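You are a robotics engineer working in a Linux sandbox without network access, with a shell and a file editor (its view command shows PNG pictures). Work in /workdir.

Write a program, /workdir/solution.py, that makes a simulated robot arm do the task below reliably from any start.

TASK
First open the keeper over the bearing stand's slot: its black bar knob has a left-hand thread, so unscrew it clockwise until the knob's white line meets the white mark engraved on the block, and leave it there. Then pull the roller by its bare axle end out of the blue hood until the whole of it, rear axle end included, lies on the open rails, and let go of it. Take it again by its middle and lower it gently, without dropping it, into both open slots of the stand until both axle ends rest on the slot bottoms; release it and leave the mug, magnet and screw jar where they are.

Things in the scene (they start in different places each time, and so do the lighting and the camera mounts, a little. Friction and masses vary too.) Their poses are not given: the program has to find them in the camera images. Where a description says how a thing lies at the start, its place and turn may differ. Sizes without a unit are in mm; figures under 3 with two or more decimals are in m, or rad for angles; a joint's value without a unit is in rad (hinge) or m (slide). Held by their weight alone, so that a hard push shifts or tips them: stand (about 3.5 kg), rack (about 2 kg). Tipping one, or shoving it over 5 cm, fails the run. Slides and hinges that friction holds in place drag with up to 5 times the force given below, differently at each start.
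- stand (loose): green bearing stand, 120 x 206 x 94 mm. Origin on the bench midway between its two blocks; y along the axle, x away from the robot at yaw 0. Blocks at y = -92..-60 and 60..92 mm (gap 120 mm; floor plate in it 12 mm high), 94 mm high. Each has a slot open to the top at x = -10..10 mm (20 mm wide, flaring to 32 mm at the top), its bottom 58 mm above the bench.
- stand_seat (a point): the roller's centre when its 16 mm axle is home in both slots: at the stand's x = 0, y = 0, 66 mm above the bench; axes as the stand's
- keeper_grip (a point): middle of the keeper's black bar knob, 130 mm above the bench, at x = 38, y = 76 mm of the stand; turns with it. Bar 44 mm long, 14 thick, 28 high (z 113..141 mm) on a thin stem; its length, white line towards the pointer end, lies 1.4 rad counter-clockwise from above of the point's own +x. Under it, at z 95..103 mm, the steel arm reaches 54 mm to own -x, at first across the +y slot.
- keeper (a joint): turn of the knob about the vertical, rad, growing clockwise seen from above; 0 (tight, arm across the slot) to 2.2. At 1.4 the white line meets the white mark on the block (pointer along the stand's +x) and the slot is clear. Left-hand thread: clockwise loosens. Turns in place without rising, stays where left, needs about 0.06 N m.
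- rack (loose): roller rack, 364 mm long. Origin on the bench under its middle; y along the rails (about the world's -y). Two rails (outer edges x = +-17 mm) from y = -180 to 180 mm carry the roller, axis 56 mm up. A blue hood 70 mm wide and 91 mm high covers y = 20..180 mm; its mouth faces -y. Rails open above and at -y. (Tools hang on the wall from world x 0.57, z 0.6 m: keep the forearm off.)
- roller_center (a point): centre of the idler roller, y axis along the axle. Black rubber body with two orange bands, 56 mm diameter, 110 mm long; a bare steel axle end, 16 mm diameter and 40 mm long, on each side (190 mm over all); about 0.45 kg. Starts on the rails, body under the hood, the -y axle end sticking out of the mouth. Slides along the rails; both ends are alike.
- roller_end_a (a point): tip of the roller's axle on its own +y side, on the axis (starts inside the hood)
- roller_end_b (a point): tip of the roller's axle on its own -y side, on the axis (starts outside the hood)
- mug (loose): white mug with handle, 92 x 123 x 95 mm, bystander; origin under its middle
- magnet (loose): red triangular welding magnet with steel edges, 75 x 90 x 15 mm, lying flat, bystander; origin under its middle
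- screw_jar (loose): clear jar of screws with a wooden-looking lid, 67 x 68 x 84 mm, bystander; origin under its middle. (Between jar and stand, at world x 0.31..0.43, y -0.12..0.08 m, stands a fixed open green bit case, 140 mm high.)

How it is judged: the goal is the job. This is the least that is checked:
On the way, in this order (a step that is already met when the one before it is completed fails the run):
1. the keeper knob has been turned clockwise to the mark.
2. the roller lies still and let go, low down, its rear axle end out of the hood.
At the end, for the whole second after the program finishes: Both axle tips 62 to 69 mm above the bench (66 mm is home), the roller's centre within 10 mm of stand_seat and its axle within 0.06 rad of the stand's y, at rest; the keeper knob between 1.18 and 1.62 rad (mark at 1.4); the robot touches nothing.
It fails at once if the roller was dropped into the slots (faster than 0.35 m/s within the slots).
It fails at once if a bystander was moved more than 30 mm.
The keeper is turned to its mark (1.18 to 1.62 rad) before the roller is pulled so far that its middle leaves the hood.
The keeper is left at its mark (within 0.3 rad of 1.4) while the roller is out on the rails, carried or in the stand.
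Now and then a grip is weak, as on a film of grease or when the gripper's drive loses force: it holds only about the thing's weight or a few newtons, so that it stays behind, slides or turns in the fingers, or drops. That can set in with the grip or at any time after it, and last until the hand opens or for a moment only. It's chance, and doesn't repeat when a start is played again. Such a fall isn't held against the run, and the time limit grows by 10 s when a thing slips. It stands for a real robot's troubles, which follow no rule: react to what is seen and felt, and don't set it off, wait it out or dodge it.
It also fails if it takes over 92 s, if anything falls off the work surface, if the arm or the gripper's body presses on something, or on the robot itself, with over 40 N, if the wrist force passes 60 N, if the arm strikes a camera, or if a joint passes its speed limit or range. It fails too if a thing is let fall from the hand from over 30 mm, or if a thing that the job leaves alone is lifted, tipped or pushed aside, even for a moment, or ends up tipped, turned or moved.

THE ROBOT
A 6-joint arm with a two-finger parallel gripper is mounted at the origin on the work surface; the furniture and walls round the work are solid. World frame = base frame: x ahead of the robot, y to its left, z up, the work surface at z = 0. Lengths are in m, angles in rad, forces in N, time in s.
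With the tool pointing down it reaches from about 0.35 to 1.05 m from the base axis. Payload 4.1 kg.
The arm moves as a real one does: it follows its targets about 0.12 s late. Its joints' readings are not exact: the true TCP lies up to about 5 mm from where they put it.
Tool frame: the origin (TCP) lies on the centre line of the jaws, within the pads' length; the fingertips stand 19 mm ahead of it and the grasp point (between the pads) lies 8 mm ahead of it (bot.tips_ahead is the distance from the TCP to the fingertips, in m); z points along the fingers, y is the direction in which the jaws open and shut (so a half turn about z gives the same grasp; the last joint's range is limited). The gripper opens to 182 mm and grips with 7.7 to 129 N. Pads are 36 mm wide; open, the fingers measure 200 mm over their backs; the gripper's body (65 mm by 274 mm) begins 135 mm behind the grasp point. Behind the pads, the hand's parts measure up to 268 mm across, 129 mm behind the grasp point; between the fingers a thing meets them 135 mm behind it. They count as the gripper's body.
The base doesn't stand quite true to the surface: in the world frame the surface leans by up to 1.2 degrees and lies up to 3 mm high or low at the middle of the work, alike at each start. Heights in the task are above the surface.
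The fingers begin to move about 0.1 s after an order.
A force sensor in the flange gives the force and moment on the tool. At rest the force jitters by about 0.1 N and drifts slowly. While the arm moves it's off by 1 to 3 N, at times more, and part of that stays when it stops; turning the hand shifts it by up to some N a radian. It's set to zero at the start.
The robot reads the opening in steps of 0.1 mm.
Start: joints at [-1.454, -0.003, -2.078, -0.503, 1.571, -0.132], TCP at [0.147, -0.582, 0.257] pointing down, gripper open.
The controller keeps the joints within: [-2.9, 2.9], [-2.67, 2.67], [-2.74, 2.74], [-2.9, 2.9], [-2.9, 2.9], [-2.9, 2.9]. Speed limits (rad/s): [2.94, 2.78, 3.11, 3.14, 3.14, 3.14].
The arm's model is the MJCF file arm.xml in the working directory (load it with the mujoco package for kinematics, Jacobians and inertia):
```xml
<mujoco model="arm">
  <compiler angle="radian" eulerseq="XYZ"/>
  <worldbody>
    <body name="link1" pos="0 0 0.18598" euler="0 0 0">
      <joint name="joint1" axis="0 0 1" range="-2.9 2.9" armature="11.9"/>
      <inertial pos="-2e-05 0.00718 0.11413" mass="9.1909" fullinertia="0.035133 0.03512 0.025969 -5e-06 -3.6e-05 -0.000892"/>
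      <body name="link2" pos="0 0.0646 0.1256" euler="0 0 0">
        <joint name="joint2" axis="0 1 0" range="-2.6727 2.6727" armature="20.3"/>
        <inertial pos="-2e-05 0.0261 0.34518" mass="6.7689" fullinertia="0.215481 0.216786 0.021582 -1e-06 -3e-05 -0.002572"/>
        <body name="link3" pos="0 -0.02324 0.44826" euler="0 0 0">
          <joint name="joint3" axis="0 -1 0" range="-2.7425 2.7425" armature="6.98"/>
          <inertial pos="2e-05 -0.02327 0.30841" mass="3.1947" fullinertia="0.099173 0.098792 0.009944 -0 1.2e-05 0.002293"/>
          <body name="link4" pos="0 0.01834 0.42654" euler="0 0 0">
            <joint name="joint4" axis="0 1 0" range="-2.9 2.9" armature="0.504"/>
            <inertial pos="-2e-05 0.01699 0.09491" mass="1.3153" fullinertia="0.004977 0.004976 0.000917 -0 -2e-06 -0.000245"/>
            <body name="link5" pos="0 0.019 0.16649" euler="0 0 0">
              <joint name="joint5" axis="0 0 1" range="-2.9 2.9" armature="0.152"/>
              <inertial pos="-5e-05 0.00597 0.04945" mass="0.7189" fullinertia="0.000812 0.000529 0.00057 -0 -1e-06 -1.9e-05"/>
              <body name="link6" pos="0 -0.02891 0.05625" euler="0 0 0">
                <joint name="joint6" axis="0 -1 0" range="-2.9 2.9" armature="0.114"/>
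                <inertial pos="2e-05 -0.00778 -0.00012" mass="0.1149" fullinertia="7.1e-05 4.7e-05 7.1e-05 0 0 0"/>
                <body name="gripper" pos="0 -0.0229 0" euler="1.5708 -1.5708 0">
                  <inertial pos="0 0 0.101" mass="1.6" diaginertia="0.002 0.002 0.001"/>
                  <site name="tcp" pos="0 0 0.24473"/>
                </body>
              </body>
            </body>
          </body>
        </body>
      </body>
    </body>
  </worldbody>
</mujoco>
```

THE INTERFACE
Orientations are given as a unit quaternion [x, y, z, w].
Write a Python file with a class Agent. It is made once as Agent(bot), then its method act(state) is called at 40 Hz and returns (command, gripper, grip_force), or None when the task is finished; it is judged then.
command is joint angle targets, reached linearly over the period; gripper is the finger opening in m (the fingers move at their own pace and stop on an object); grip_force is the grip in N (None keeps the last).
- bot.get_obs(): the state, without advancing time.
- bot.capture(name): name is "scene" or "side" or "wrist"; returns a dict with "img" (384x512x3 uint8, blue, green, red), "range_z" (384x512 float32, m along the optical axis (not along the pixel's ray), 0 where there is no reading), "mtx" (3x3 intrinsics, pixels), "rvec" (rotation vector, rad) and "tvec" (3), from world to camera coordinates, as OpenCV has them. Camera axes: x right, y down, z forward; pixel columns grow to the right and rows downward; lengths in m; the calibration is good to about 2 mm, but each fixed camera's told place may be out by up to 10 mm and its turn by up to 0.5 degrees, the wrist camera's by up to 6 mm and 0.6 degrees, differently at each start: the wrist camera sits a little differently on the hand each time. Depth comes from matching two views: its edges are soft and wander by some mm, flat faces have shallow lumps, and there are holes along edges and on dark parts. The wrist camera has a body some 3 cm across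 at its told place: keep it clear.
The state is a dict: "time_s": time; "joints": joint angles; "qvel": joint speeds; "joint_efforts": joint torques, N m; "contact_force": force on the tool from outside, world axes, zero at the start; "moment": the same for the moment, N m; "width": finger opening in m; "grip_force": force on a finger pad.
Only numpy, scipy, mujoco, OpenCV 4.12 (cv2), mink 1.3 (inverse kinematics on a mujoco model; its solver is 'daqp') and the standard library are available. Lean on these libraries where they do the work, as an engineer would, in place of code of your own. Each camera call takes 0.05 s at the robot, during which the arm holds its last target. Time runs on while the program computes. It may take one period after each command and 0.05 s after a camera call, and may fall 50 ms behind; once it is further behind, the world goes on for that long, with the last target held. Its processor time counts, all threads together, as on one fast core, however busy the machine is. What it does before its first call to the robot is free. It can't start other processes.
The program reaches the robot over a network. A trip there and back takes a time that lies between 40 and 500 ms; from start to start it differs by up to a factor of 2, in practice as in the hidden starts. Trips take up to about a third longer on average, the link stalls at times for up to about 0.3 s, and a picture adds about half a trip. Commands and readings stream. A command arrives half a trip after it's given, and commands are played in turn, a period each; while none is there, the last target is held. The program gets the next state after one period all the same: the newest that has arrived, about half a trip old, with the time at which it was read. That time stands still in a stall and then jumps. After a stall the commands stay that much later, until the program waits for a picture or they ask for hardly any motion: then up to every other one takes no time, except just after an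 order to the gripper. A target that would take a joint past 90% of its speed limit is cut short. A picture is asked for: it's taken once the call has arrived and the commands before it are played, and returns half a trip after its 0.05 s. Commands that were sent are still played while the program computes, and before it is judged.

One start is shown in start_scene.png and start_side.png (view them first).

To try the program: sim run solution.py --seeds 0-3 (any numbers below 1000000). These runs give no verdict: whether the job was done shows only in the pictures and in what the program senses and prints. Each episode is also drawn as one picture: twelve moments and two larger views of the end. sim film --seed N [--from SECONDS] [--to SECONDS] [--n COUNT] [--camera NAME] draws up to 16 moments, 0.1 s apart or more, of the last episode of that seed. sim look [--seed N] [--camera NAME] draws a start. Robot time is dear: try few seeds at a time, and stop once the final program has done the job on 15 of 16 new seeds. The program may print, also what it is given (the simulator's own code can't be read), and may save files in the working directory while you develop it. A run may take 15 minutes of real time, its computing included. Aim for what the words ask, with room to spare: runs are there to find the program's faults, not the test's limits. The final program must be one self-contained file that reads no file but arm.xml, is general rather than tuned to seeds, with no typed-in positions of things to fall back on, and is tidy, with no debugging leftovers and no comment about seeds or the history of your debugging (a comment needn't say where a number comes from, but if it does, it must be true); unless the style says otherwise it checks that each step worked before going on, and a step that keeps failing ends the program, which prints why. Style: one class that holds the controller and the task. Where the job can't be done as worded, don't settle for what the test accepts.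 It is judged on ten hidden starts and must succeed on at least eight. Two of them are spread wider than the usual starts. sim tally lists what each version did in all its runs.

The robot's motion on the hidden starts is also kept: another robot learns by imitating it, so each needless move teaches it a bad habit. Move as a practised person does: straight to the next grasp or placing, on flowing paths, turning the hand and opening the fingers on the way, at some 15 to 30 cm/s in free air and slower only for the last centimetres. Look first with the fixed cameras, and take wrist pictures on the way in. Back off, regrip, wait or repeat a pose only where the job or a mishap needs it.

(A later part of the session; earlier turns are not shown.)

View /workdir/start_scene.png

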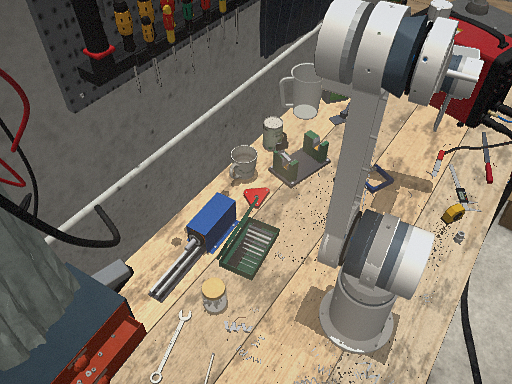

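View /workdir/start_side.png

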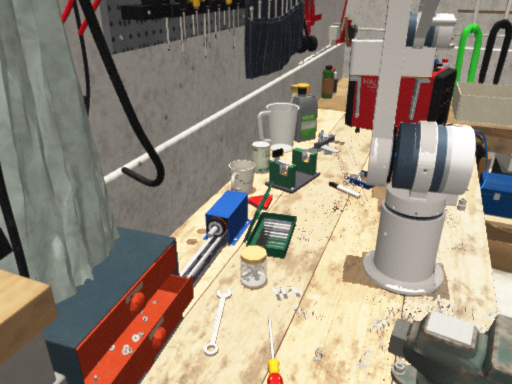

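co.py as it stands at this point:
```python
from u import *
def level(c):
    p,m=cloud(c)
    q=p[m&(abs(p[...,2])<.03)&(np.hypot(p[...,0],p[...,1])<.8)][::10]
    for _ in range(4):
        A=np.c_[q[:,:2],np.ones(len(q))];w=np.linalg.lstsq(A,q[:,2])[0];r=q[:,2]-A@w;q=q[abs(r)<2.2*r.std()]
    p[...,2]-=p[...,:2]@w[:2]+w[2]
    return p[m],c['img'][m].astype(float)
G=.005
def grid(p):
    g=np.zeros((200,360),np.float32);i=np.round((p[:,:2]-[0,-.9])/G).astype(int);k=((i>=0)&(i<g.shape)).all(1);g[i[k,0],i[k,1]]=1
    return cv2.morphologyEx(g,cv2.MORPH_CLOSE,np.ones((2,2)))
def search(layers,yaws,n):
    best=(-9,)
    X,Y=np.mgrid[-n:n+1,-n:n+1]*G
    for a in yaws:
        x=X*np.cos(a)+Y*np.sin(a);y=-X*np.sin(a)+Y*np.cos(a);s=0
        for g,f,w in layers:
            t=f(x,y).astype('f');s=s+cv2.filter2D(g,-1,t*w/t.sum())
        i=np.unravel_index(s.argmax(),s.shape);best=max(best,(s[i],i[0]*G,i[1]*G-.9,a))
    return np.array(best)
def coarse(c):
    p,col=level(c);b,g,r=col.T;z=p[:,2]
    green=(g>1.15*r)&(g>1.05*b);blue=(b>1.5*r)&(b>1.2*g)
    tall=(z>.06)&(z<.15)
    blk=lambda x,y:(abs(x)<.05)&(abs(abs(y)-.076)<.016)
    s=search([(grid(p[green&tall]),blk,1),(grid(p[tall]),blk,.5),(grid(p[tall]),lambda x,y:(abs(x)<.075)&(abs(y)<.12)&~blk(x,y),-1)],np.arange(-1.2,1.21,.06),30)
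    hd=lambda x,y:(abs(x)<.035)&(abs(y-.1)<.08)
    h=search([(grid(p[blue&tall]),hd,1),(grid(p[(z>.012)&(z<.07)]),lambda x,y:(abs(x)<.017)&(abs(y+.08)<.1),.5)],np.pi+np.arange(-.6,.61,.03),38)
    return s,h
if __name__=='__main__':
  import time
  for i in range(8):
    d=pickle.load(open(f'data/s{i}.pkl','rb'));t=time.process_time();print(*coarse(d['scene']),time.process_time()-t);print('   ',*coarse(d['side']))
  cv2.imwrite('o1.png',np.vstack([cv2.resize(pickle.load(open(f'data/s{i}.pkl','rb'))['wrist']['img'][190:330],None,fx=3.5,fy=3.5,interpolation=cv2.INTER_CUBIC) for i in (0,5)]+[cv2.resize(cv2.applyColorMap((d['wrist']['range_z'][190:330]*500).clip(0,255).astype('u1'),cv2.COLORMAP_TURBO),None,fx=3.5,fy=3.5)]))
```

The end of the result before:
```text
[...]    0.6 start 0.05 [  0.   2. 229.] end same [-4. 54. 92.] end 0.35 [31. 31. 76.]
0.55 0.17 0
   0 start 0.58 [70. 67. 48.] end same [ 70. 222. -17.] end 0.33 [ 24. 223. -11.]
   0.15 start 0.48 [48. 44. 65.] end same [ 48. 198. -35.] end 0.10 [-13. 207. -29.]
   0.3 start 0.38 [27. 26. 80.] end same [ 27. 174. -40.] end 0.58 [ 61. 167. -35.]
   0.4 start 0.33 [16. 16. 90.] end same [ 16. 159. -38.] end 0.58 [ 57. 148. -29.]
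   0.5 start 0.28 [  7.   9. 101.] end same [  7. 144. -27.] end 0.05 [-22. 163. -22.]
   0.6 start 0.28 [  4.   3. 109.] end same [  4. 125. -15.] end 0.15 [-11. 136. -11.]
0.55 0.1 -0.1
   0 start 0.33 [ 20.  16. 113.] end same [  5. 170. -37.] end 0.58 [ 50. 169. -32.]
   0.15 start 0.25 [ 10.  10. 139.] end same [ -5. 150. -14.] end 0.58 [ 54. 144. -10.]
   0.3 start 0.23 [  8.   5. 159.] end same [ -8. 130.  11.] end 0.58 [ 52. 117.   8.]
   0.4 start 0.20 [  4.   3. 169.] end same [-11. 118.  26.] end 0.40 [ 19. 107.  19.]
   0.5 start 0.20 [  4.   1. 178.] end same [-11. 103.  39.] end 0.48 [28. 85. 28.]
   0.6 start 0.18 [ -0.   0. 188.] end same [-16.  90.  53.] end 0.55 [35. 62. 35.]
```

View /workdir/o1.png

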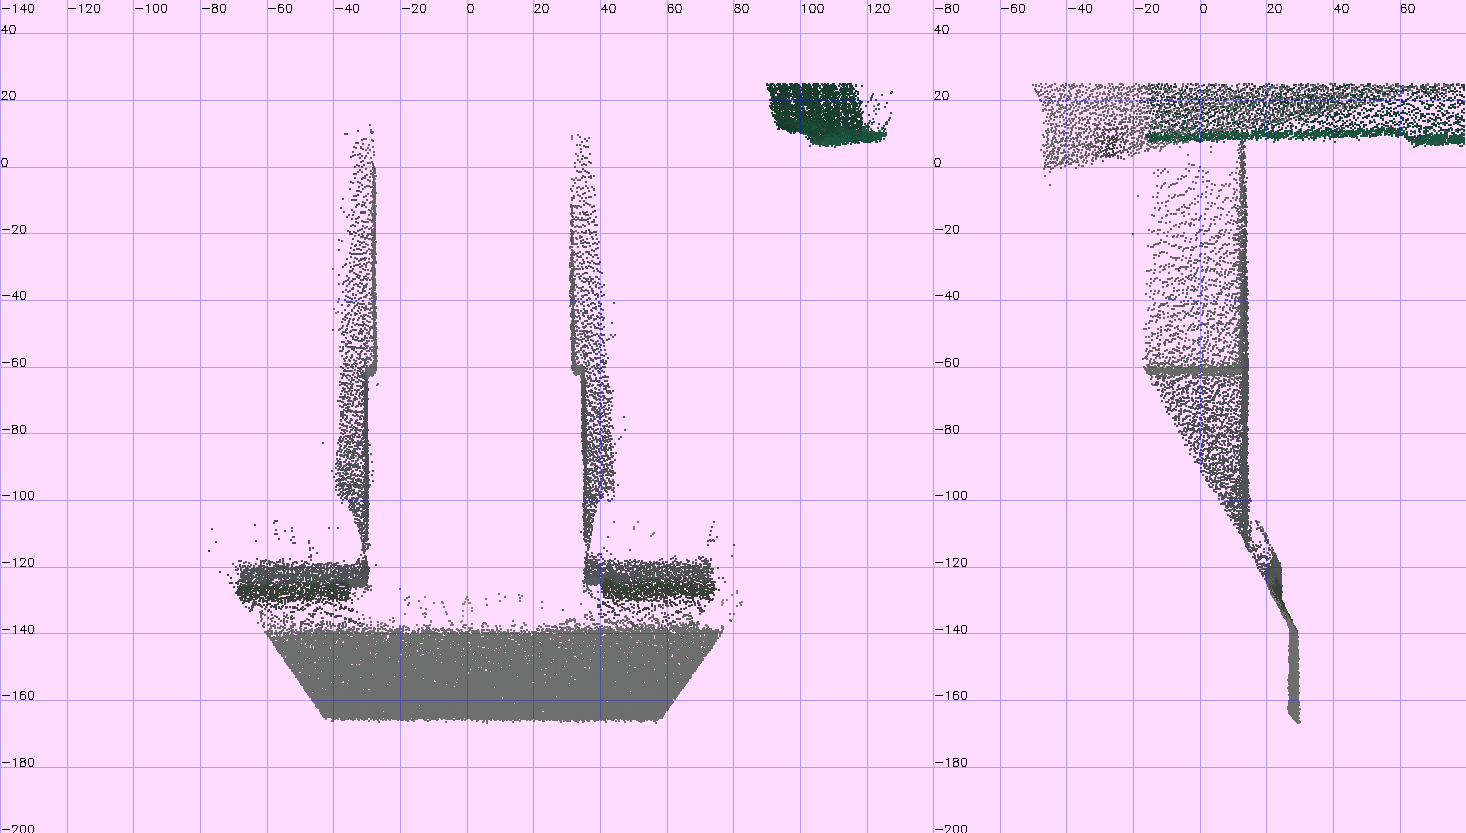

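```bash
cd /workdir; cat > solution.py <<'E'
"""Open the keeper, pull the roller out of its hood and seat it in the bearing stand.

Poses are 4x4 matrices, lengths in m. Things are found in a fixed camera's picture and then
measured by fitting their shapes (signed distance functions) to the wrist camera's depth.
"""
import itertools

import cv2
import mink
import mujoco
import numpy as np
from scipy.ndimage import convolve1d, map_coordinates
from scipy.optimize import least_squares
from scipy.spatial.transform import Rotation, Slerp

# Motion
PERIOD = 0.025
FAST, NEAR, SLOW, CREEP = 0.28, 0.15, 0.07, 0.01  # m/s
TURN_SPEED = 1.3  # rad/s
BLEND = np.hanning(15) / np.hanning(15).sum()  # rounds a path's corners, start and end
BUMP_FORCE = 30.0
TRIES = 4

# The hand, as boxes (low corner, high corner) in the tool frame
BODY = ((-0.0325, -0.137, -0.240), (0.0325, 0.137, -0.127))
CAMERA = ((0.060, -0.013, -0.245), (0.100, 0.027, -0.205))
PAD_HALF_WIDTH = 0.018
FINGER_THICKNESS = 0.009
CLEARANCE = 0.020

# The things, each in its own frame
KNOB = (0.038, 0.076, 0.130)
MARK = 1.4
SEAT = (0.0, 0.0, 0.066)
HOOD_MOUTH = 0.020
RAIL_AXIS_HEIGHT = 0.056
ROLLER_RADIUS, ROLLER_HALF = 0.028, 0.055
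AXLE_RADIUS, AXLE_HALF = 0.008, 0.095
PULLED_OUT = -0.085  # the roller's centre along the rack when all of it lies on the open rails
CARRY_HEIGHT = 0.190  # of the roller's axis: its body passes over the bit case and the knob

LOOK_OPENING, NARROW_OPENING, ROLLER_OPENING = 0.070, 0.042, 0.072


class Mishap(Exception):
    """A try at a step did not work."""


class Agent:
    def __init__(self, bot):
        cv2.setNumThreads(1)
        self.bot = bot
        self.arm = mink.Configuration(mujoco.MjModel.from_xml_path("arm.xml"))
        self.tcp_task = mink.FrameTask("tcp", "site", position_cost=1.0, orientation_cost=1.0)
        self.limits = [mink.ConfigurationLimit(self.arm.model)]
        self.state = None
        self.target = self.opening = self.grip = None  # what is being commanded
        self.told_mount = self.mount = None  # wrist camera in the tool frame
        self.stand = self.rack = self.roller = self.keeper = None
        self.scenery = self.wall_x = None  # obstacles as the fixed camera saw them
        self.view = np.empty((0, 3))  # points of the latest wrist picture
        self.script = self.run()

    def act(self, state):
        self.state = state
        return next(self.script, None)

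    # ---------------------------------------------------------------- the task

    def run(self):
        self.arm.update(self.state["joints"])
        self.target = self.arm.get_transform_frame_to_world("tcp", "site").as_matrix()
        self.opening = self.state["width"]
        try:
            self.survey()
            self.calibrate_wrist_camera()
            yield from self.attempt("open the keeper", self.open_keeper)
            yield from self.attempt("pull the roller out", self.pull_roller)
            yield from self.attempt("seat the roller", self.seat_roller)
            print("Done: the roller is seated and the keeper is at its mark.")
        except Mishap as why:
            print(f"Giving up: {why}.")

    def attempt(self, name, step):
        for count in range(TRIES):
            try:
                return (yield from step(again=count > 0))
            except Mishap as why:
                print(f"Try {count + 1} to {name}: {why}.")
        raise Mishap(f"could not {name} in {TRIES} tries")

    def open_keeper(self, again):
        side = self.knob_side()
        if again:
            yield from self.release(LOOK_OPENING)
        else:
            above = self.raised(self.knob_frame(self.keeper, side), 0.06)
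            yield from self.move((self.hand_at(above, self.knob_lean(side)), FAST), opening=LOOK_OPENING)
        self.look()
        self.measure_stand()

        lean = self.knob_lean(side)
        turn = [self.hand_at(self.knob_frame(angle, side), lean) for angle in np.linspace(self.keeper, MARK, 4)]
        way_in = [(turn[0], NEAR)]
        if self.target[2, 3] > turn[0][2, 3] + 0.015:
            way_in.insert(0, (self.raised(turn[0], 0.03), NEAR))
        yield from self.move(*way_in, opening=NARROW_OPENING)
        yield from self.grasp(0.014, force=30.0)
        yield from self.move(*[(pose, NEAR) for pose in turn[1:]])
        yield from self.release(NARROW_OPENING)
        self.look()
        self.measure_stand()
        if abs(self.keeper - MARK) > 0.1:
            raise Mishap(f"the knob stands at {self.keeper:.2f} rad")

    def pull_roller(self, again):
        yield from self.look_at_axle(again)
        self.measure_rack()
        tip = self.axle_tip()
        if tip + AXLE_HALF > PULLED_OUT + 0.003:
            yield from self.pull_axle(tip)
        else:
            yield from self.move((self.raised(self.hand_at(self.rail_frame(PULLED_OUT), (0.3, 0.3)), 0.06), NEAR))

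        middle = self.rail_frame(PULLED_OUT)
        lean = self.choose_lean([middle, self.raised(middle, 0.06)], (0.0, 0.45), (0.0, 0.45), depth=0.0)
        yield from self.move((self.hand_at(middle, lean, depth=0.0), NEAR))
        self.look()
        self.measure_roller(self.rack @ self.pose((0.0, PULLED_OUT, RAIL_AXIS_HEIGHT)))
        rear_tip = self.local(self.rack, self.roller[:3, 3])[1] + AXLE_HALF
        if rear_tip > HOOD_MOUTH - 0.005:
            raise Mishap("the rear axle end is not clear of the hood")

    def look_at_axle(self, again):
        """Bring the hand over the bare axle end and take a picture."""
        along = HOOD_MOUTH - 0.045
        if again:
            yield from self.release(ROLLER_OPENING)
            along = min(along, self.local(self.rack, self.target[:3, 3])[1])
        above = self.raised(self.rail_frame(along), 0.075)
        hand = self.hand_at(above, self.choose_lean([above], (0.1, 0.45), (0.0, 0.65)))
        if again:
            yield from self.move((hand, NEAR))
        else:
            yield from self.move(*self.arc_to(hand, KNOB[2] + 0.05), opening=LOOK_OPENING)
        self.look()

    def pull_axle(self, tip):
        """Pinch the axle end whose tip is at the rack's y = tip, draw the roller out and let go.

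        Where something hangs over the rails' end the hand trails behind its fingertips, which
        pivot on the axle; it then pinches less of the axle, to stay off the roller's face.
        """
        end_tip = PULLED_OUT - AXLE_HALF
        first = self.choose_lean([self.rail_frame(tip)], (0.0, 0.45), (-0.15, 0.65))
        last = self.choose_lean([self.rail_frame(end_tip)], (first[0], 0.45), (first[1], 0.65), prefer=first)
        bite = min(AXLE_HALF - ROLLER_HALF - 0.004 - ROLLER_RADIUS * np.tan(max(last[1], 0.2)),
                   HOOD_MOUTH - tip - 0.006 - 0.035 * np.tan(max(first[1], 0.0)))
        pivot = self.pose((bite / 2 - PAD_HALF_WIDTH, 0.0, 0.0))
        start = self.hand_at(self.rail_frame(tip + bite / 2), first) @ pivot
        end = self.hand_at(self.rail_frame(end_tip + bite / 2), last) @ pivot
        yield from self.move((start @ self.pose((0.0, 0.0, -0.045)), NEAR), (start, NEAR), opening=NARROW_OPENING)
        yield from self.grasp(2 * AXLE_RADIUS, force=25.0)
        yield from self.move((end, NEAR), holding=2 * AXLE_RADIUS)
        yield from self.release(ROLLER_OPENING)

    def seat_roller(self, again):
        if again:
            raise Mishap("no recovery yet")
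        yield from self.grasp(2 * ROLLER_RADIUS, force=40.0)
        in_hand = np.linalg.inv(self.target) @ self.roller

        seat = self.stand @ self.pose(SEAT, yaw=-np.pi / 2)
        hover = self.raised(seat, CARRY_HEIGHT - SEAT[2])
        pitch = np.arctan(-in_hand[2, 1] / in_hand[0, 1])
        lean = self.choose_lean([seat, hover], (0.0, 0.3), (pitch, pitch), depth=0.0)
        yield from self.move(*self.arc_to(self.hand_at(hover, lean, depth=0.0), CARRY_HEIGHT),
                             holding=2 * ROLLER_RADIUS)
        hand = self.look()
        self.measure_roller(hand @ in_hand)
        self.view = self.view[self.roller_shape(self.local(self.roller, self.view)) > 0.008]
        self.measure_stand()
        yield from self.lower_into_slots(hand)

        yield from self.release(ROLLER_OPENING)
        yield from self.move((self.target @ self.pose((0.0, 0.0, -0.085)), FAST))
        self.look()
        self.measure_stand()
        self.measure_roller(self.stand @ self.pose(SEAT))
        if not self.seated():
            raise Mishap("the roller is not home in both slots")

    def lower_into_slots(self, hand):
        """Lower the roller, just measured with the hand at the given pose, until the slots carry it."""
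        axis = self.roller[:3, 1] * np.sign(self.roller[:3, 1] @ self.stand[:3, 1])
        square_up = Rotation.align_vectors(self.stand[:3, 1], axis)[0].as_matrix()
        home = np.eye(4)
        home[:3, :3] = square_up @ hand[:3, :3]
        home[:3, 3] = self.world(self.stand, SEAT) + square_up @ (hand[:3, 3] - self.roller[:3, 3])

        def over(height):
            return self.pose(self.stand[:3, 2] * height) @ home

        hanging = self.bot.get_obs()["contact_force"][2]
        landed = yield from self.move((over(0.085), NEAR), (over(0.055), NEAR), (over(0.003), SLOW),
                                      (over(-0.005), CREEP), holding=2 * ROLLER_RADIUS,
                                      until=lambda: self.state["contact_force"][2] > hanging + 6.0)
        if landed and self.target[2, 3] > home[2, 3] + 0.02:
            raise Mishap("the roller caught on the stand")

    def seated(self):
        tips = self.local(self.stand, self.world(self.roller, [(0, -AXLE_HALF, 0), (0, AXLE_HALF, 0)])) - SEAT
        return np.abs(tips[:, [0, 2]]).max() < 0.005 and abs(tips[:, 1].mean()) < 0.009

    # ---------------------------------------------------------------- choosing hand poses

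    def knob_frame(self, angle, side):
        """Grasp frame on the knob at a keeper angle; side (0 or pi) picks the bar's end for the camera."""
        return self.stand @ self.pose(KNOB, yaw=MARK - angle + side)

    def rail_frame(self, along):
        """Grasp frame on the roller's axis over the rails, with the camera towards the hood."""
        return self.rack @ self.pose((0.0, along, RAIL_AXIS_HEIGHT), yaw=np.pi / 2)

    def knob_side(self):
        """Take the knob with the camera over the stand, unless the last joint would run out of range."""
        x, y, _ = self.world(self.stand, KNOB)
        first_joint = np.arctan2(y, x) - np.arcsin(0.079 / np.hypot(x, y))
        last_joint = first_joint + np.pi - np.arctan2(self.stand[1, 0], self.stand[0, 0])
        return np.pi if last_joint < self.arm.model.jnt_range[5, 1] - 0.1 else 0.0

    def knob_lean(self, side):
        sweep = [self.knob_frame(angle, side) for angle in np.linspace(self.keeper, MARK, 5)]
        return self.choose_lean(sweep + [self.raised(sweep[0], 0.06)], (-0.2, 0.2), (0.0, 0.0), clearance=0.012)

    def hand_at(self, frame, lean, depth=0.008):
        """Tool pose for a grasp frame (x along the thing, z up) whose origin lies `depth` ahead of the TCP.

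        lean is (roll about the thing's length, pitch towards the frame's +x).
        """
        turn = np.eye(4)
        turn[:3, :3] = Rotation.from_euler("XYX", (*lean, np.pi)).as_matrix()
        turn[:3, 3] = -depth * turn[:3, 2]
        return frame @ turn

    def choose_lean(self, frames, rolls, pitches, prefer=(0.0, 0.0), depth=0.008, clearance=CLEARANCE):
        """The lean within the ranges, nearest to `prefer`, that keeps the hand's body clear at all frames."""
        points = np.vstack([self.scenery, self.view[::25]])
        points = points[(points[:, 2] > 0.07) & (np.linalg.norm(points - frames[0][:3, 3], axis=1) < 0.35)]
        corners = np.array(list(itertools.product(*zip(*BODY))))

        def crowding(lean):
            hands = [self.hand_at(frame, lean, depth) for frame in frames]
            near = np.vstack([self.local(hand, points) for hand in hands])
            gap = np.minimum(self.box(near, *BODY), self.box(near, *CAMERA)).min(initial=clearance)
            wall_gap = min(clearance, self.wall_x - max(self.world(hand, corners)[:, 0].max() for hand in hands))
            return np.hypot(clearance - gap, clearance - wall_gap) + 10 * max(0.0, 0.01 - wall_gap)

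        leans = itertools.product(*(np.arange(low, high + 0.01, 0.05) for low, high in (rolls, pitches)))
        best_cost, best = np.inf, None
        for effort, lean in sorted((0.01 * np.hypot(*np.subtract(lean, prefer)), lean) for lean in leans):
            if effort >= best_cost:
                break
            cost = effort + crowding(lean)
            if cost < best_cost:
                best_cost, best = cost, lean
        return best

    def arc_to(self, goal, height):
        """Legs that rise from where the hand is, cross at the given height and sink to the goal."""
        start = self.raised(self.target, np.clip(height - self.target[2, 3], 0.0, 0.075))
        legs = [(start, NEAR)]
        span = max(np.linalg.norm((goal - start)[:2, 3]), 0.001)
        turn = Slerp([0, 1], Rotation.from_matrix([start[:3, :3], goal[:3, :3]]))
        rise, sink = (np.clip((height - pose[2, 3]) / span, 0.0, 0.3) for pose in (start, goal))
        for share in (0.7 * rise, 1 - sink):
            via = start + share * (goal - start)
            via[:3, :3] = turn(share).as_matrix()
            via[2, 3] = max(via[2, 3], height)
            legs.append((via, FAST))
        return legs + [(goal, FAST)]

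    # ---------------------------------------------------------------- the controller

    def command(self):
        self.tcp_task.set_target(mink.SE3.from_matrix(self.target))
        for _ in range(2):
            step = mink.solve_ik(self.arm, [self.tcp_task], PERIOD, "daqp", damping=1e-6, limits=self.limits)
            self.arm.integrate_inplace(step, PERIOD)
        return self.arm.q, self.opening, self.grip

    def path(self, legs):
        """One pose per period along straight legs (pose, speed), blended into one motion."""
        poses, times = [self.target], [0.0]
        for pose, speed in legs:
            step = np.linalg.inv(poses[-1]) @ pose
            angle = Rotation.from_matrix(step[:3, :3]).magnitude()
            times.append(times[-1] + max(np.linalg.norm(step[:3, 3]) / speed, angle / TURN_SPEED, 0.001))
            poses.append(pose)
        poses = np.array(poses)
        lead = (len(BLEND) // 2 - 1) * PERIOD
        clock = np.clip(np.arange(PERIOD - lead, times[-1] + lead + PERIOD, PERIOD), 0.0, times[-1])
        path = np.tile(np.eye(4), (len(clock), 1, 1))
        path[:, :3, :3] = Slerp(times, Rotation.from_matrix(poses[:, :3, :3]))(clock).as_matrix()
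        path[:, :3, 3] = np.transpose([np.interp(clock, times, poses[:, i, 3]) for i in range(3)])
        path = convolve1d(path, BLEND, axis=0, mode="nearest")
        path[:, :3, :3] = Rotation.from_matrix(path[:, :3, :3]).as_matrix()
        return path

    def move(self, *legs, opening=None, holding=None, until=None):
        """Follow the legs; True if `until` ended the move early. `holding` is the held thing's width."""
        if opening is not None:
            self.opening = opening
        force = self.state["contact_force"]
        path = self.path(legs)
        for index, self.target in enumerate(path):
            yield self.command()
            if holding and self.state["width"] < holding - 0.005:
                raise Mishap("the roller slipped out of the fingers")
            if until and until():
                return True
            if np.linalg.norm(self.state["contact_force"]) > max(BUMP_FORCE, np.linalg.norm(force) + 5.0):
                for self.target in self.path([(path[max(index - 14, 0)], FAST)]):
                    yield self.command()
                raise Mishap("the hand met something in its way")
        return False

    def grasp(self, width, force):
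        """Close the fingers and check that they stop on something of the given width."""
        self.opening, self.grip = 0.0, force
        firm = 0
        for _ in range(int(2.0 / PERIOD)):
            yield self.command()
            firm = firm + 1 if self.state["grip_force"] > force / 2 and self.state["width"] < width + 0.006 else 0
            if firm >= 3 or self.state["width"] < width - 0.006:
                break
        if abs(self.state["width"] - width) > 0.006:
            raise Mishap(f"the fingers stopped at {self.state['width'] * 1000:.0f} mm, not {width * 1000:.0f} mm")

    def release(self, opening):
        self.opening = opening
        for _ in range(int(3.0 / PERIOD)):
            if self.state["width"] > opening - 0.008:
                return
            yield self.command()
        raise Mishap("the fingers do not open")

    # ---------------------------------------------------------------- fixed cameras

    def survey(self):
        """Find the stand, the rack and the obstacles round them."""
        for camera in ("scene", "side", "scene"):
            points, colours, smooth = self.fixed_view(camera)
            blue, green, red = colours.T
            tall = (points[:, 2] > 0.06) & (points[:, 2] < 0.15)
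            low = (points[:, 2] > 0.012) & (points[:, 2] < 0.07)
            blocks = [(-0.032, 0.062, 0.060, 0.092), (-0.032, 0.062, -0.092, -0.060)]
            stand, stand_score = self.match(
                [(points[tall & (green > 1.15 * red) & (green > 1.05 * blue)], blocks, 0.6),
                 (points[tall], blocks, 0.4), (points[tall], [(-0.045, 0.075, -0.04, 0.04)], -1.0)],
                np.arange(-1.2, 1.21, 0.1))
            rack, rack_score = self.match(
                [(points[tall & (blue > 1.5 * red) & (blue > 1.2 * green)], [(-0.035, 0.035, 0.02, 0.18)], 0.7),
                 (points[low], [(-0.017, 0.017, -0.18, 0.02)], 0.3)],
                np.pi + np.arange(-0.6, 0.61, 0.06))
            if min(stand_score, rack_score) > 0.45:
                break
        else:
            raise Mishap("the fixed cameras do not show the stand and the rack")
        self.stand = self.fit(self.stand_shape, stand, points, noise=0.003, sway=(0.002, 0.002, 0.2))[0]
        self.rack = self.fit(self.rack_shape, rack, points, noise=0.003, sway=(0.002, 0.002, 0.2))[0]
        self.keeper = 0.0

        points = points[smooth & (points[:, 2] > 0.04)]
        behind = (points[:, 0] > self.rack[0, 3] + 0.05) & (points[:, 2] < 0.22) & (np.abs(points[:, 1]) < 0.3)
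        self.wall_x = np.median(points[behind, 0])
        self.scenery = points[points[:, 0] < self.wall_x - 0.015]

    def fixed_view(self, camera):
        """Points within reach, levelled on the bench and without the arm; their colours; which lie off edges."""
        shot = self.bot.capture(camera)
        seen = shot["range_z"] > 0
        points = self.world(self.camera_pose(shot), self.unproject(shot, seen))
        keep = (np.hypot(points[:, 0], points[:, 1]) < 0.95) & (points[:, 0] > 0) & (np.abs(points[:, 2] - 0.23) < 0.27)
        points, colours, smooth = points[keep], shot["img"][seen][keep], self.smooth(shot, 0.03)[seen][keep]

        bench = points[np.abs(points[:, 2]) < 0.03][::10]
        for _ in range(4):
            basis = np.c_[bench[:, :2], np.ones(len(bench))]
            plane = np.linalg.lstsq(basis, bench[:, 2], rcond=None)[0]
            error = bench[:, 2] - basis @ plane
            bench = bench[np.abs(error) < 2.2 * error.std()]
        points[:, 2] -= points[:, :2] @ plane[:2] + plane[2]

        free = self.hand_shape(self.local(self.target, points)) > 0.03
        for near, far in itertools.pairwise(self.arm.data.xpos[:7]):
            link = far - near
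            share = np.clip((points - near) @ link / (link @ link), 0, 1)
            free &= np.linalg.norm(points - near - share[:, None] * link, axis=1) > 0.14
        return points[free], colours[free].astype(float), smooth[free]

    def match(self, layers, yaws, cell=0.008):
        """Best pose on the bench, and its score, for a plan view given as (points, rectangles, weight) layers."""
        if len(layers[0][0]) == 0:
            return None, 0.0
        half = int(max(np.abs(rectangles).max() for _, rectangles, _ in layers) / cell) + 4
        origin = layers[0][0][:, :2].min(axis=0) - 0.2
        size = ((layers[0][0][:, :2].max(axis=0) + 0.2 - origin) / cell).astype(int)
        grids = np.zeros((len(layers), *size), np.float32)
        for grid, (points, _, _) in zip(grids, layers):
            cells = np.round((points[:, :2] - origin) / cell).astype(int)
            grid[tuple(cells[((cells >= 0) & (cells < size)).all(axis=1)].T)] = 1
        u, v = np.mgrid[-half:half + 1, -half:half + 1] * cell
        best, best_score = None, -np.inf
        for yaw in yaws:
            x, y = u * np.cos(yaw) + v * np.sin(yaw), v * np.cos(yaw) - u * np.sin(yaw)
            score = 0
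            for grid, (_, rectangles, weight) in zip(grids, layers):
                inside = np.any([(x > x0) & (x < x1) & (y > y0) & (y < y1) for x0, x1, y0, y1 in rectangles], axis=0)
                score += cv2.filter2D(grid, -1, np.float32(inside * weight / inside.sum()))
            if score.max() > best_score:
                place = origin + cell * np.array(np.unravel_index(score.argmax(), size))
                best, best_score = self.pose((*place, 0.0), yaw), score.max()
        return best, best_score

    # ---------------------------------------------------------------- wrist camera

    def calibrate_wrist_camera(self):
        """Correct the camera's told place on the hand from its picture of the hand itself."""
        shot = self.bot.capture("wrist")
        self.told_mount = np.linalg.inv(self.target) @ self.camera_pose(shot)
        points = self.world(self.told_mount, self.unproject(shot, self.smooth(shot, 0.008)))
        pads = points[(points[:, 2] > -0.05) & (points[:, 2] < 0.008)]
        body = points[points[:, 2] < -0.145][::12]
        hand = self.fit(self.hand_shape, np.eye(4), np.vstack([pads, body]), sway=(0.005,) * 3, shift=0.003)[0]
        self.mount = np.linalg.inv(hand) @ self.told_mount

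        # Those faces leave the offset along the fingers open: take it from the fingertips' outline.
        offsets = np.linspace(-0.008, 0.008, 33)
        x, z = np.meshgrid(np.linspace(-0.012, 0.012, 25), self.bot.tips_ahead + offsets)
        found = []
        for y in (-self.state["width"] / 2, self.state["width"] / 2):
            rays = self.local(self.mount, np.stack([x, np.full_like(x, y), z], axis=-1)) @ np.transpose(shot["mtx"])
            red = map_coordinates(shot["img"][..., 2], [rays[..., i] / rays[..., 2] for i in (1, 0)], float, order=1)
            found.append(offsets[np.median(np.abs(np.gradient(red, axis=0)), axis=1).argmax()])
        if np.ptp(found) < 0.005:
            self.mount[2, 3] -= np.mean(found)

    def look(self):
        """Take a wrist picture into self.view, leaving out the hand; return the hand's pose at that moment."""
        shot = self.bot.capture("wrist")
        self.state = self.bot.get_obs()
        hand = self.camera_pose(shot) @ np.linalg.inv(self.told_mount)
        usable = self.smooth(shot, 0.012)
        usable[::2, ::2] = usable[1::2, 1::2] = False
        points = self.world(self.mount, self.unproject(shot, usable))
        points = points[points[:, 2] > -0.09]
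        self.view = self.world(hand, points[self.finger_shape(points) > 0.006])
        return hand

    def measure(self, name, shape, guess, **freedom):
        pose, support = self.fit(shape, guess, self.view, **freedom)
        if support < 0.6:
            raise Mishap(f"the wrist camera does not show the {name} where it should be")
        return pose

    def measure_stand(self):
        stand = self.measure("stand", self.stand_shape, self.stand)
        self.shift_scenery(self.stand, stand)
        self.stand = stand
        points = self.local(stand, self.view) - (*KNOB[:2], 0.0)
        points = points[(np.hypot(points[:, 0], points[:, 1]) < 0.06) & (np.abs(points[:, 2] - 0.123) < 0.024)]
        if len(points) > 50:
            angles = np.arange(-0.1, 2.3, 0.02)
            cost = np.array([np.minimum(self.keeper_shape(self.local(self.pose(yaw=-angle), points)) ** 2, 0.008 ** 2).sum()
                             for angle in angles])
            self.keeper = angles[cost.argmin()]

    def measure_rack(self):
        rack = self.measure("rack", self.rack_shape, self.rack)
        self.shift_scenery(self.rack, rack)
        self.rack = rack

    def measure_roller(self, guess):
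        self.roller = self.measure("roller", self.roller_shape, guess, sway=(0.3, 0.001, 0.3), reach=0.02)

    def shift_scenery(self, believed, measured):
        """Move what the fixed camera saw by the error that the wrist camera has just shown in it."""
        error = measured[:3, 3] - believed[:3, 3]
        self.scenery = self.scenery + error
        self.wall_x += error[0]
        self.rack = self.pose(error) @ self.rack

    def axle_tip(self):
        """Where along the rack the outer tip of the axle lies."""
        x, y, z = self.local(self.rack, self.view).T
        along = np.sort(y[(np.abs(x) < 0.006) & (np.abs(z - RAIL_AXIS_HEIGHT - 0.007) < 0.004)
                          & (y < HOOD_MOUTH) & (y > -0.23)])
        if len(along) < 15:
            raise Mishap("the wrist camera does not show the axle end")
        return along[2] - 0.001

    def fit(self, shape, guess, points, noise=0.001, sway=(0.02, 0.02, 0.1), shift=0.01, reach=0.012):
        """Pose near the guess that lays the shape on the points, and the share of the nearby points it explains.

        sway (rad about each own axis) and shift say how far off the guess is likely to be.
        """
        points = self.local(guess, points[np.abs(points - guess[:3, 3]).max(axis=1) < 0.2])
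        points = points[::1 + len(points) // 15000]
        points = points[np.abs(shape(points)) < reach]
        if len(points) < 60:
            return guess, 0.0
        points = points[::1 + len(points) // 2500]
        on_bench = shape in (self.stand_shape, self.rack_shape)
        scale = np.r_[[shift] * 3, sway]

        def change(values):
            pose = self.pose(values[:3] * scale[:3])
            pose[:3, :3] = cv2.Rodrigues(values[3:] * scale[3:])[0]
            return pose

        def residuals(values):
            moved = self.local(change(values), points)
            distance = np.minimum(shape(moved), moved[:, 2]) if on_bench else shape(moved)
            return np.r_[distance / noise, values]

        result = least_squares(residuals, np.zeros(6), loss="cauchy", f_scale=2.0, ftol=1e-3, max_nfev=20)
        return guess @ change(result.x), np.mean(np.abs(result.fun) < 3.0)

    # ---------------------------------------------------------------- shapes (signed distances)

    @staticmethod
    def box(points, low, high):
        x, y, z = (np.maximum(low[i] - points[:, i], points[:, i] - high[i]) for i in range(3))
        outside = np.sqrt(np.maximum(x, 0) ** 2 + np.maximum(y, 0) ** 2 + np.maximum(z, 0) ** 2)
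        return outside + np.minimum(np.maximum(np.maximum(x, y), z), 0)

    def finger_shape(self, points):
        inner = self.state["width"] / 2
        mirrored = np.c_[points[:, 0], np.abs(points[:, 1]), points[:, 2]]
        return self.box(mirrored, (-PAD_HALF_WIDTH, inner, BODY[1][2]),
                        (PAD_HALF_WIDTH, inner + FINGER_THICKNESS, self.bot.tips_ahead))

    def hand_shape(self, points):
        return np.minimum(self.finger_shape(points), self.box(points, *BODY))

    def stand_shape(self, points):
        x, y, z = points.T
        blocks = self.box(np.c_[x, np.abs(y), z], (-0.032, 0.060, 0.0), (0.062, 0.092, 0.094))
        slot_side = np.maximum(0.010 - np.abs(x), 0.92 * (0.016 - np.abs(x)) + 0.39 * (z - 0.094))
        slotted = np.maximum(blocks, np.minimum(slot_side, z - 0.058))
        return np.minimum(slotted, self.box(points, (-0.045, -0.103, -0.01), (0.075, 0.103, 0.012)))

    def keeper_shape(self, points):
        """The centre lines of the bar's and the arm's top faces, about the stem."""
        bar = self.box(self.local(self.pose(yaw=MARK), points), (-0.022, 0.0, 0.141), (0.022, 0.0, 0.141))
        return np.minimum(bar, self.box(points, (-0.054, 0.0, 0.103), (0.0, 0.0, 0.103)))

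    def rack_shape(self, points):
        x, y, z = points.T
        rails = np.maximum(np.hypot(np.abs(x) - 0.012, z - 0.025) - 0.005, np.abs(y) - 0.18)
        hood = self.box(points, (-0.035, HOOD_MOUTH, -0.01), (0.035, 0.18, 0.091))
        foot = self.box(points, (-0.028, -0.182, -0.01), (0.028, 0.182, 0.004))
        return np.minimum(np.minimum(rails, hood), foot)

    @staticmethod
    def roller_shape(points):
        radial, axial = np.hypot(points[:, 0], points[:, 2]), np.abs(points[:, 1])
        return np.minimum(np.maximum(radial - ROLLER_RADIUS, axial - ROLLER_HALF),
                          np.maximum(radial - AXLE_RADIUS, axial - AXLE_HALF))

    # ---------------------------------------------------------------- geometry

    @staticmethod
    def pose(position=(0.0, 0.0, 0.0), yaw=0.0):
        pose = np.eye(4)
        pose[:2, :2] = [[np.cos(yaw), -np.sin(yaw)], [np.sin(yaw), np.cos(yaw)]]
        pose[:3, 3] = position
        return pose

    def raised(self, pose, height):
        return self.pose((0.0, 0.0, height)) @ pose

    @staticmethod
    def local(pose, points):
        return (points - pose[:3, 3]) @ pose[:3, :3]

    @staticmethod
    def world(pose, points):
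        return points @ pose[:3, :3].T + pose[:3, 3]

    def camera_pose(self, shot):
        view = self.pose(np.ravel(shot["tvec"]))
        view[:3, :3] = cv2.Rodrigues(np.asarray(shot["rvec"], float))[0]
        return np.linalg.inv(view)

    @staticmethod
    def unproject(shot, mask):
        rows, columns = np.nonzero(mask)
        rays = np.c_[columns, rows, np.ones(len(rows))] @ np.linalg.inv(shot["mtx"]).T
        return rays * shot["range_z"][mask][:, None]

    @staticmethod
    def smooth(shot, step):
        """Pixels whose depth is read and differs by less than `step` among their neighbours."""
        depth, around = shot["range_z"], np.ones((3, 3), np.uint8)
        nearest = cv2.erode(np.where(depth > 0, depth, np.float32(10)), around)
        return (depth > 0) & (cv2.dilate(depth, around) - nearest < step)
E
cat > dbg_tail.py <<'E'

import pickle, time
np.set_printoptions(precision=4,suppress=True,linewidth=170)
Base=Agent
def ps(T): return '%s %s'%((T[:3,3]*1e3).round(1),Rotation.from_matrix(T[:3,:3]).as_euler('xyz').round(3))
class Bot:
    def __init__(s,b,a): s.b=b;s.a=a;s.tips_ahead=b.tips_ahead;s.get_obs=b.get_obs
    def capture(s,n):
        c=s.b.capture(n);s.a.shots.append(dict(c,name=n,t=s.a.state['time_s'],st=s.b.get_obs(),fits=[],target=s.a.target));return c
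class Agent(Base):
    def __init__(s,bot):
        s.shots=[];s.log=[];s.txt=[];super().__init__(Bot(bot,s))
    def p(s,*a): s.txt.append('%.2f '%s.state['time_s']+' '.join(map(str,a)))
    def act(s,st):
        try: r=super().act(st)
        except Exception:
            import traceback;print(traceback.format_exc());r=None
        if r is not None:
            r=s.tamper(r);s.log.append(np.r_[st['time_s'],st['contact_force'],st['moment'],st['width'],st['grip_force'],s.target[:3,3],st['joints'],r[1]])
        else:
            f='/workdir/data/r%d_%d.pkl'%(s.shots[0]['tvec'][0]*1e4,s.shots[0]['tvec'][1]*1e4)
            pickle.dump((s.shots,np.array(s.log),s.txt,s.mount,s.told_mount),open(f,'wb'));print(f)
            if VERB: print('\n'.join(s.txt))
            if s.roller is not None: print('final keeper %.2f'%s.keeper,ps(np.linalg.inv(s.stand)@s.roller),'stand',ps(s.stand),'rack',ps(s.rack))
        return r
    def tamper(s,r): return r
    def fit(s,shape,g,*a,**k):
        t=time.process_time();T,sup=super().fit(shape,g,*a,**k);s.shots[-1]['fits'].append((shape.__name__,T,g));s.p(shape.__name__,ps(T),'d',((np.linalg.inv(g)@T)[:3,3]*1e3).round(1),'sup %.2f cpu %.3f'%(sup,time.process_time()-t));return T,sup
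    def match(s,*a,**k):
        r=super().match(*a,**k);s.p('match',r[1]);return r
    def choose_lean(s,*a,**k):
        t=time.process_time();r=super().choose_lean(*a,**k);h=s.hand_at(a[0][0],r,k.get('depth',.008));t=time.process_time()-t
        s.p('lean',np.array(r),'gap %.3f wall %.3f (%.3f) cpu %.3f'%(s.box(s.local(h,np.vstack([s.scenery,s.view[::25]])),*BODY).min(),s.wall_x-s.world(h,np.array(list(itertools.product(*zip(*BODY)))))[:,0].max(),s.wall_x,t));return r
    def measure_stand(s,*a,**k):
        super().measure_stand(*a,**k);s.p('keeper %.2f'%s.keeper)
    def axle_tip(s):
        r=super().axle_tip();s.p('tip %.4f'%r);return r
    def calibrate_wrist_camera(s):
        super().calibrate_wrist_camera();s.p('cal',ps(s.mount@np.linalg.inv(s.told_mount)))
E
cat > mk.sh <<'E'
(cat solution.py; echo "VERB=${1:-1}"; cat dbg_tail.py $2) > dev.py
E
sh mk.sh; cat > off.py <<'E'
from dev import *
class B:
    tips_ahead=.019
    def __init__(s,d): s.d=d
    def capture(s,n): return s.d[n]
    def get_obs(s): return s.d['st']
for i in range(8):
    d=pickle.load(open(f'data/s{i}.pkl','rb'));a=Agent(B(d));t=time.process_time();a.act(d['st']);print(i,time.process_time()-t,len(a.scenery));print('\n'.join(a.txt))
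E
OMP_NUM_THREADS=1 python off.py
```

```text
0 0.18399463099999996 21999
0.00 match 0.70947367
0.00 match 0.9661556
0.00 stand_shape [ 432.8 -440.7    0.1] [ 0.019  0.009 -0.291] d [1.5 0.1 0.1] sup 0.98 cpu 0.014
0.00 rack_shape [516.1  86.4  -0.5] [-0.    -0.003  3.139] d [ 4.1 -2.8 -0.5] sup 0.98 cpu 0.011
0.00 hand_shape [-4.5  1.5  0. ] [ 0.009 -0.004 -0.001] d [-4.5  1.5  0. ] sup 1.00 cpu 0.009
0.00 cal [ 4.5 -1.5  3.7] [-0.009  0.004  0.001]
0.00 lean [-0.  0.] gap 0.022 wall 0.025 (0.654) cpu 0.001
1 0.19309209500000002 25356
0.00 match 0.7086824
0.00 match 0.9937111
0.00 stand_shape [ 424.4 -333.4   -0.1] [0.006 0.003 0.3  ] d [ 5.4 -2.8 -0.1] sup 0.99 cpu 0.013
0.00 rack_shape [513.9 124.6   0.1] [-0.006 -0.012  3.14 ] d [-0.3 -3.9  0.1] sup 0.98 cpu 0.012
0.00 hand_shape [-3.4 -3.7 -0. ] [-0.002 -0.003 -0.002] d [-3.4 -3.7 -0. ] sup 1.00 cpu 0.008
0.00 cal [3.4 3.7 2.8] [0.002 0.003 0.002]
0.00 lean [-0.  0.] gap 0.123 wall 0.084 (0.664) cpu 0.001
2 0.17334544600000001 22407
0.00 match 0.7119054
0.00 match 0.9810363
0.00 stand_shape [ 422.4 -325.4   -1.2] [-0.001  0.001 -0.226] d [ 0.7 -2.2 -1.2] sup 0.98 cpu 0.010
0.00 rack_shape [517.6 140.9  -1.1] [-0.002  0.002  3.066] d [ 1.  -4.8 -1.1] sup 0.99 cpu 0.010
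0.00 hand_shape [-5.   1.4 -0. ] [-0.003 -0.     0.005] d [-5.   1.4 -0. ] sup 1.00 cpu 0.010
0.00 cal [ 5.  -1.5  0.7] [ 0.003  0.    -0.005]
0.00 lean [-0.  0.] gap 0.091 wall 0.039 (0.654) cpu 0.001
3 0.191265833 23762
0.00 match 0.5995185
0.00 match 0.98073393
0.00 stand_shape [ 406.9 -330.9   -0.7] [ 0.007 -0.013  0.038] d [ 3.  -5.8 -0.7] sup 0.99 cpu 0.012
0.00 rack_shape [535.  126.2  -0.1] [ 0.002  0.001 -3.094] d [-1.5 -4.2 -0.1] sup 0.99 cpu 0.012
0.00 hand_shape [-1.2  0.2 -0. ] [ 0.002 -0.005 -0.001] d [-1.2  0.2 -0. ] sup 1.00 cpu 0.006
0.00 cal [ 1.2 -0.2  4.7] [-0.002  0.005  0.001]
0.00 lean [-0.  0.] gap 0.114 wall 0.082 (0.661) cpu 0.001
4 0.17177199599999993 23468
0.00 match 0.7347826
0.00 match 0.9972477
0.00 stand_shape [ 389.3 -413.2   -0.6] [ 0.002  0.003 -0.22 ] d [ 1.8 -1.6 -0.6] sup 0.98 cpu 0.011
0.00 rack_shape [540.3  75.4   0.7] [ 0.003 -0.001 -3.058] d [0.  2.5 0.7] sup 0.99 cpu 0.009
0.00 hand_shape [0.1 0.3 0. ] [ 0.003 -0.004 -0.006] d [0.1 0.3 0. ] sup 1.00 cpu 0.006
0.00 cal [-0.1 -0.3 -2.5] [-0.003  0.004  0.006]
0.00 lean [-0.  0.] gap 0.081 wall 0.072 (0.655) cpu 0.001
5 0.2573380890000001 24365
0.00 match 0.6535891
0.00 match 0.97784173
0.00 stand_shape [ 388.  -325.7   -0.8] [-0.003 -0.005  0.2  ] d [-0.5 -1.7 -0.8] sup 0.98 cpu 0.010
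0.00 rack_shape [513.3 148.1  -0.8] [-0.002 -0.001 -3.028] d [ 2.1 -3.8 -0.8] sup 0.98 cpu 0.010
0.00 hand_shape [3.5 1.9 0. ] [-0.001 -0.001  0.006] d [3.5 1.9 0. ] sup 1.00 cpu 0.008
0.00 cal [-3.5 -1.9 -0.5] [ 0.001  0.001 -0.006]
0.00 lean [-0.  0.] gap 0.121 wall 0.118 (0.665) cpu 0.001
6 0.209904941 23488
0.00 match 0.67028415
0.00 match 0.9514222
0.00 stand_shape [ 396.7 -411.3   -0.4] [ 0.007 -0.004 -0.058] d [ 0.9 -6.3 -0.4] sup 0.99 cpu 0.011
0.00 rack_shape [515.4 108.4  -0.8] [-0.     0.003 -3.114] d [-0.3 -2.5 -0.8] sup 0.99 cpu 0.012
0.00 hand_shape [-2.  2. -0.] [-0.001 -0.005 -0.001] d [-2.  2. -0.] sup 1.00 cpu 0.007
0.00 cal [ 2.  -2.   6.5] [0.001 0.005 0.001]
0.00 lean [-0.  0.] gap 0.098 wall 0.087 (0.666) cpu 0.001
7 0.15985925099999987 22786
0.00 match 0.5901663
0.00 match 0.97782224
0.00 stand_shape [ 398.7 -407.2    0.6] [ 0.004 -0.003 -0.064] d [ 0.4 -3.7  0.6] sup 0.99 cpu 0.011
0.00 rack_shape [524.   53.7  -0.9] [-0.009 -0.002  3.134] d [ 0.2 -2.7 -0.9] sup 0.99 cpu 0.010
0.00 hand_shape [-1.6 -1.1 -0. ] [ 0.001 -0.007 -0.004] d [-1.6 -1.1 -0. ] sup 1.00 cpu 0.007
0.00 cal [1.6 1.1 3.5] [-0.001  0.007  0.004]
0.00 lean [-0.  0.] gap 0.091 wall 0.068 (0.649) cpu 0.001
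```

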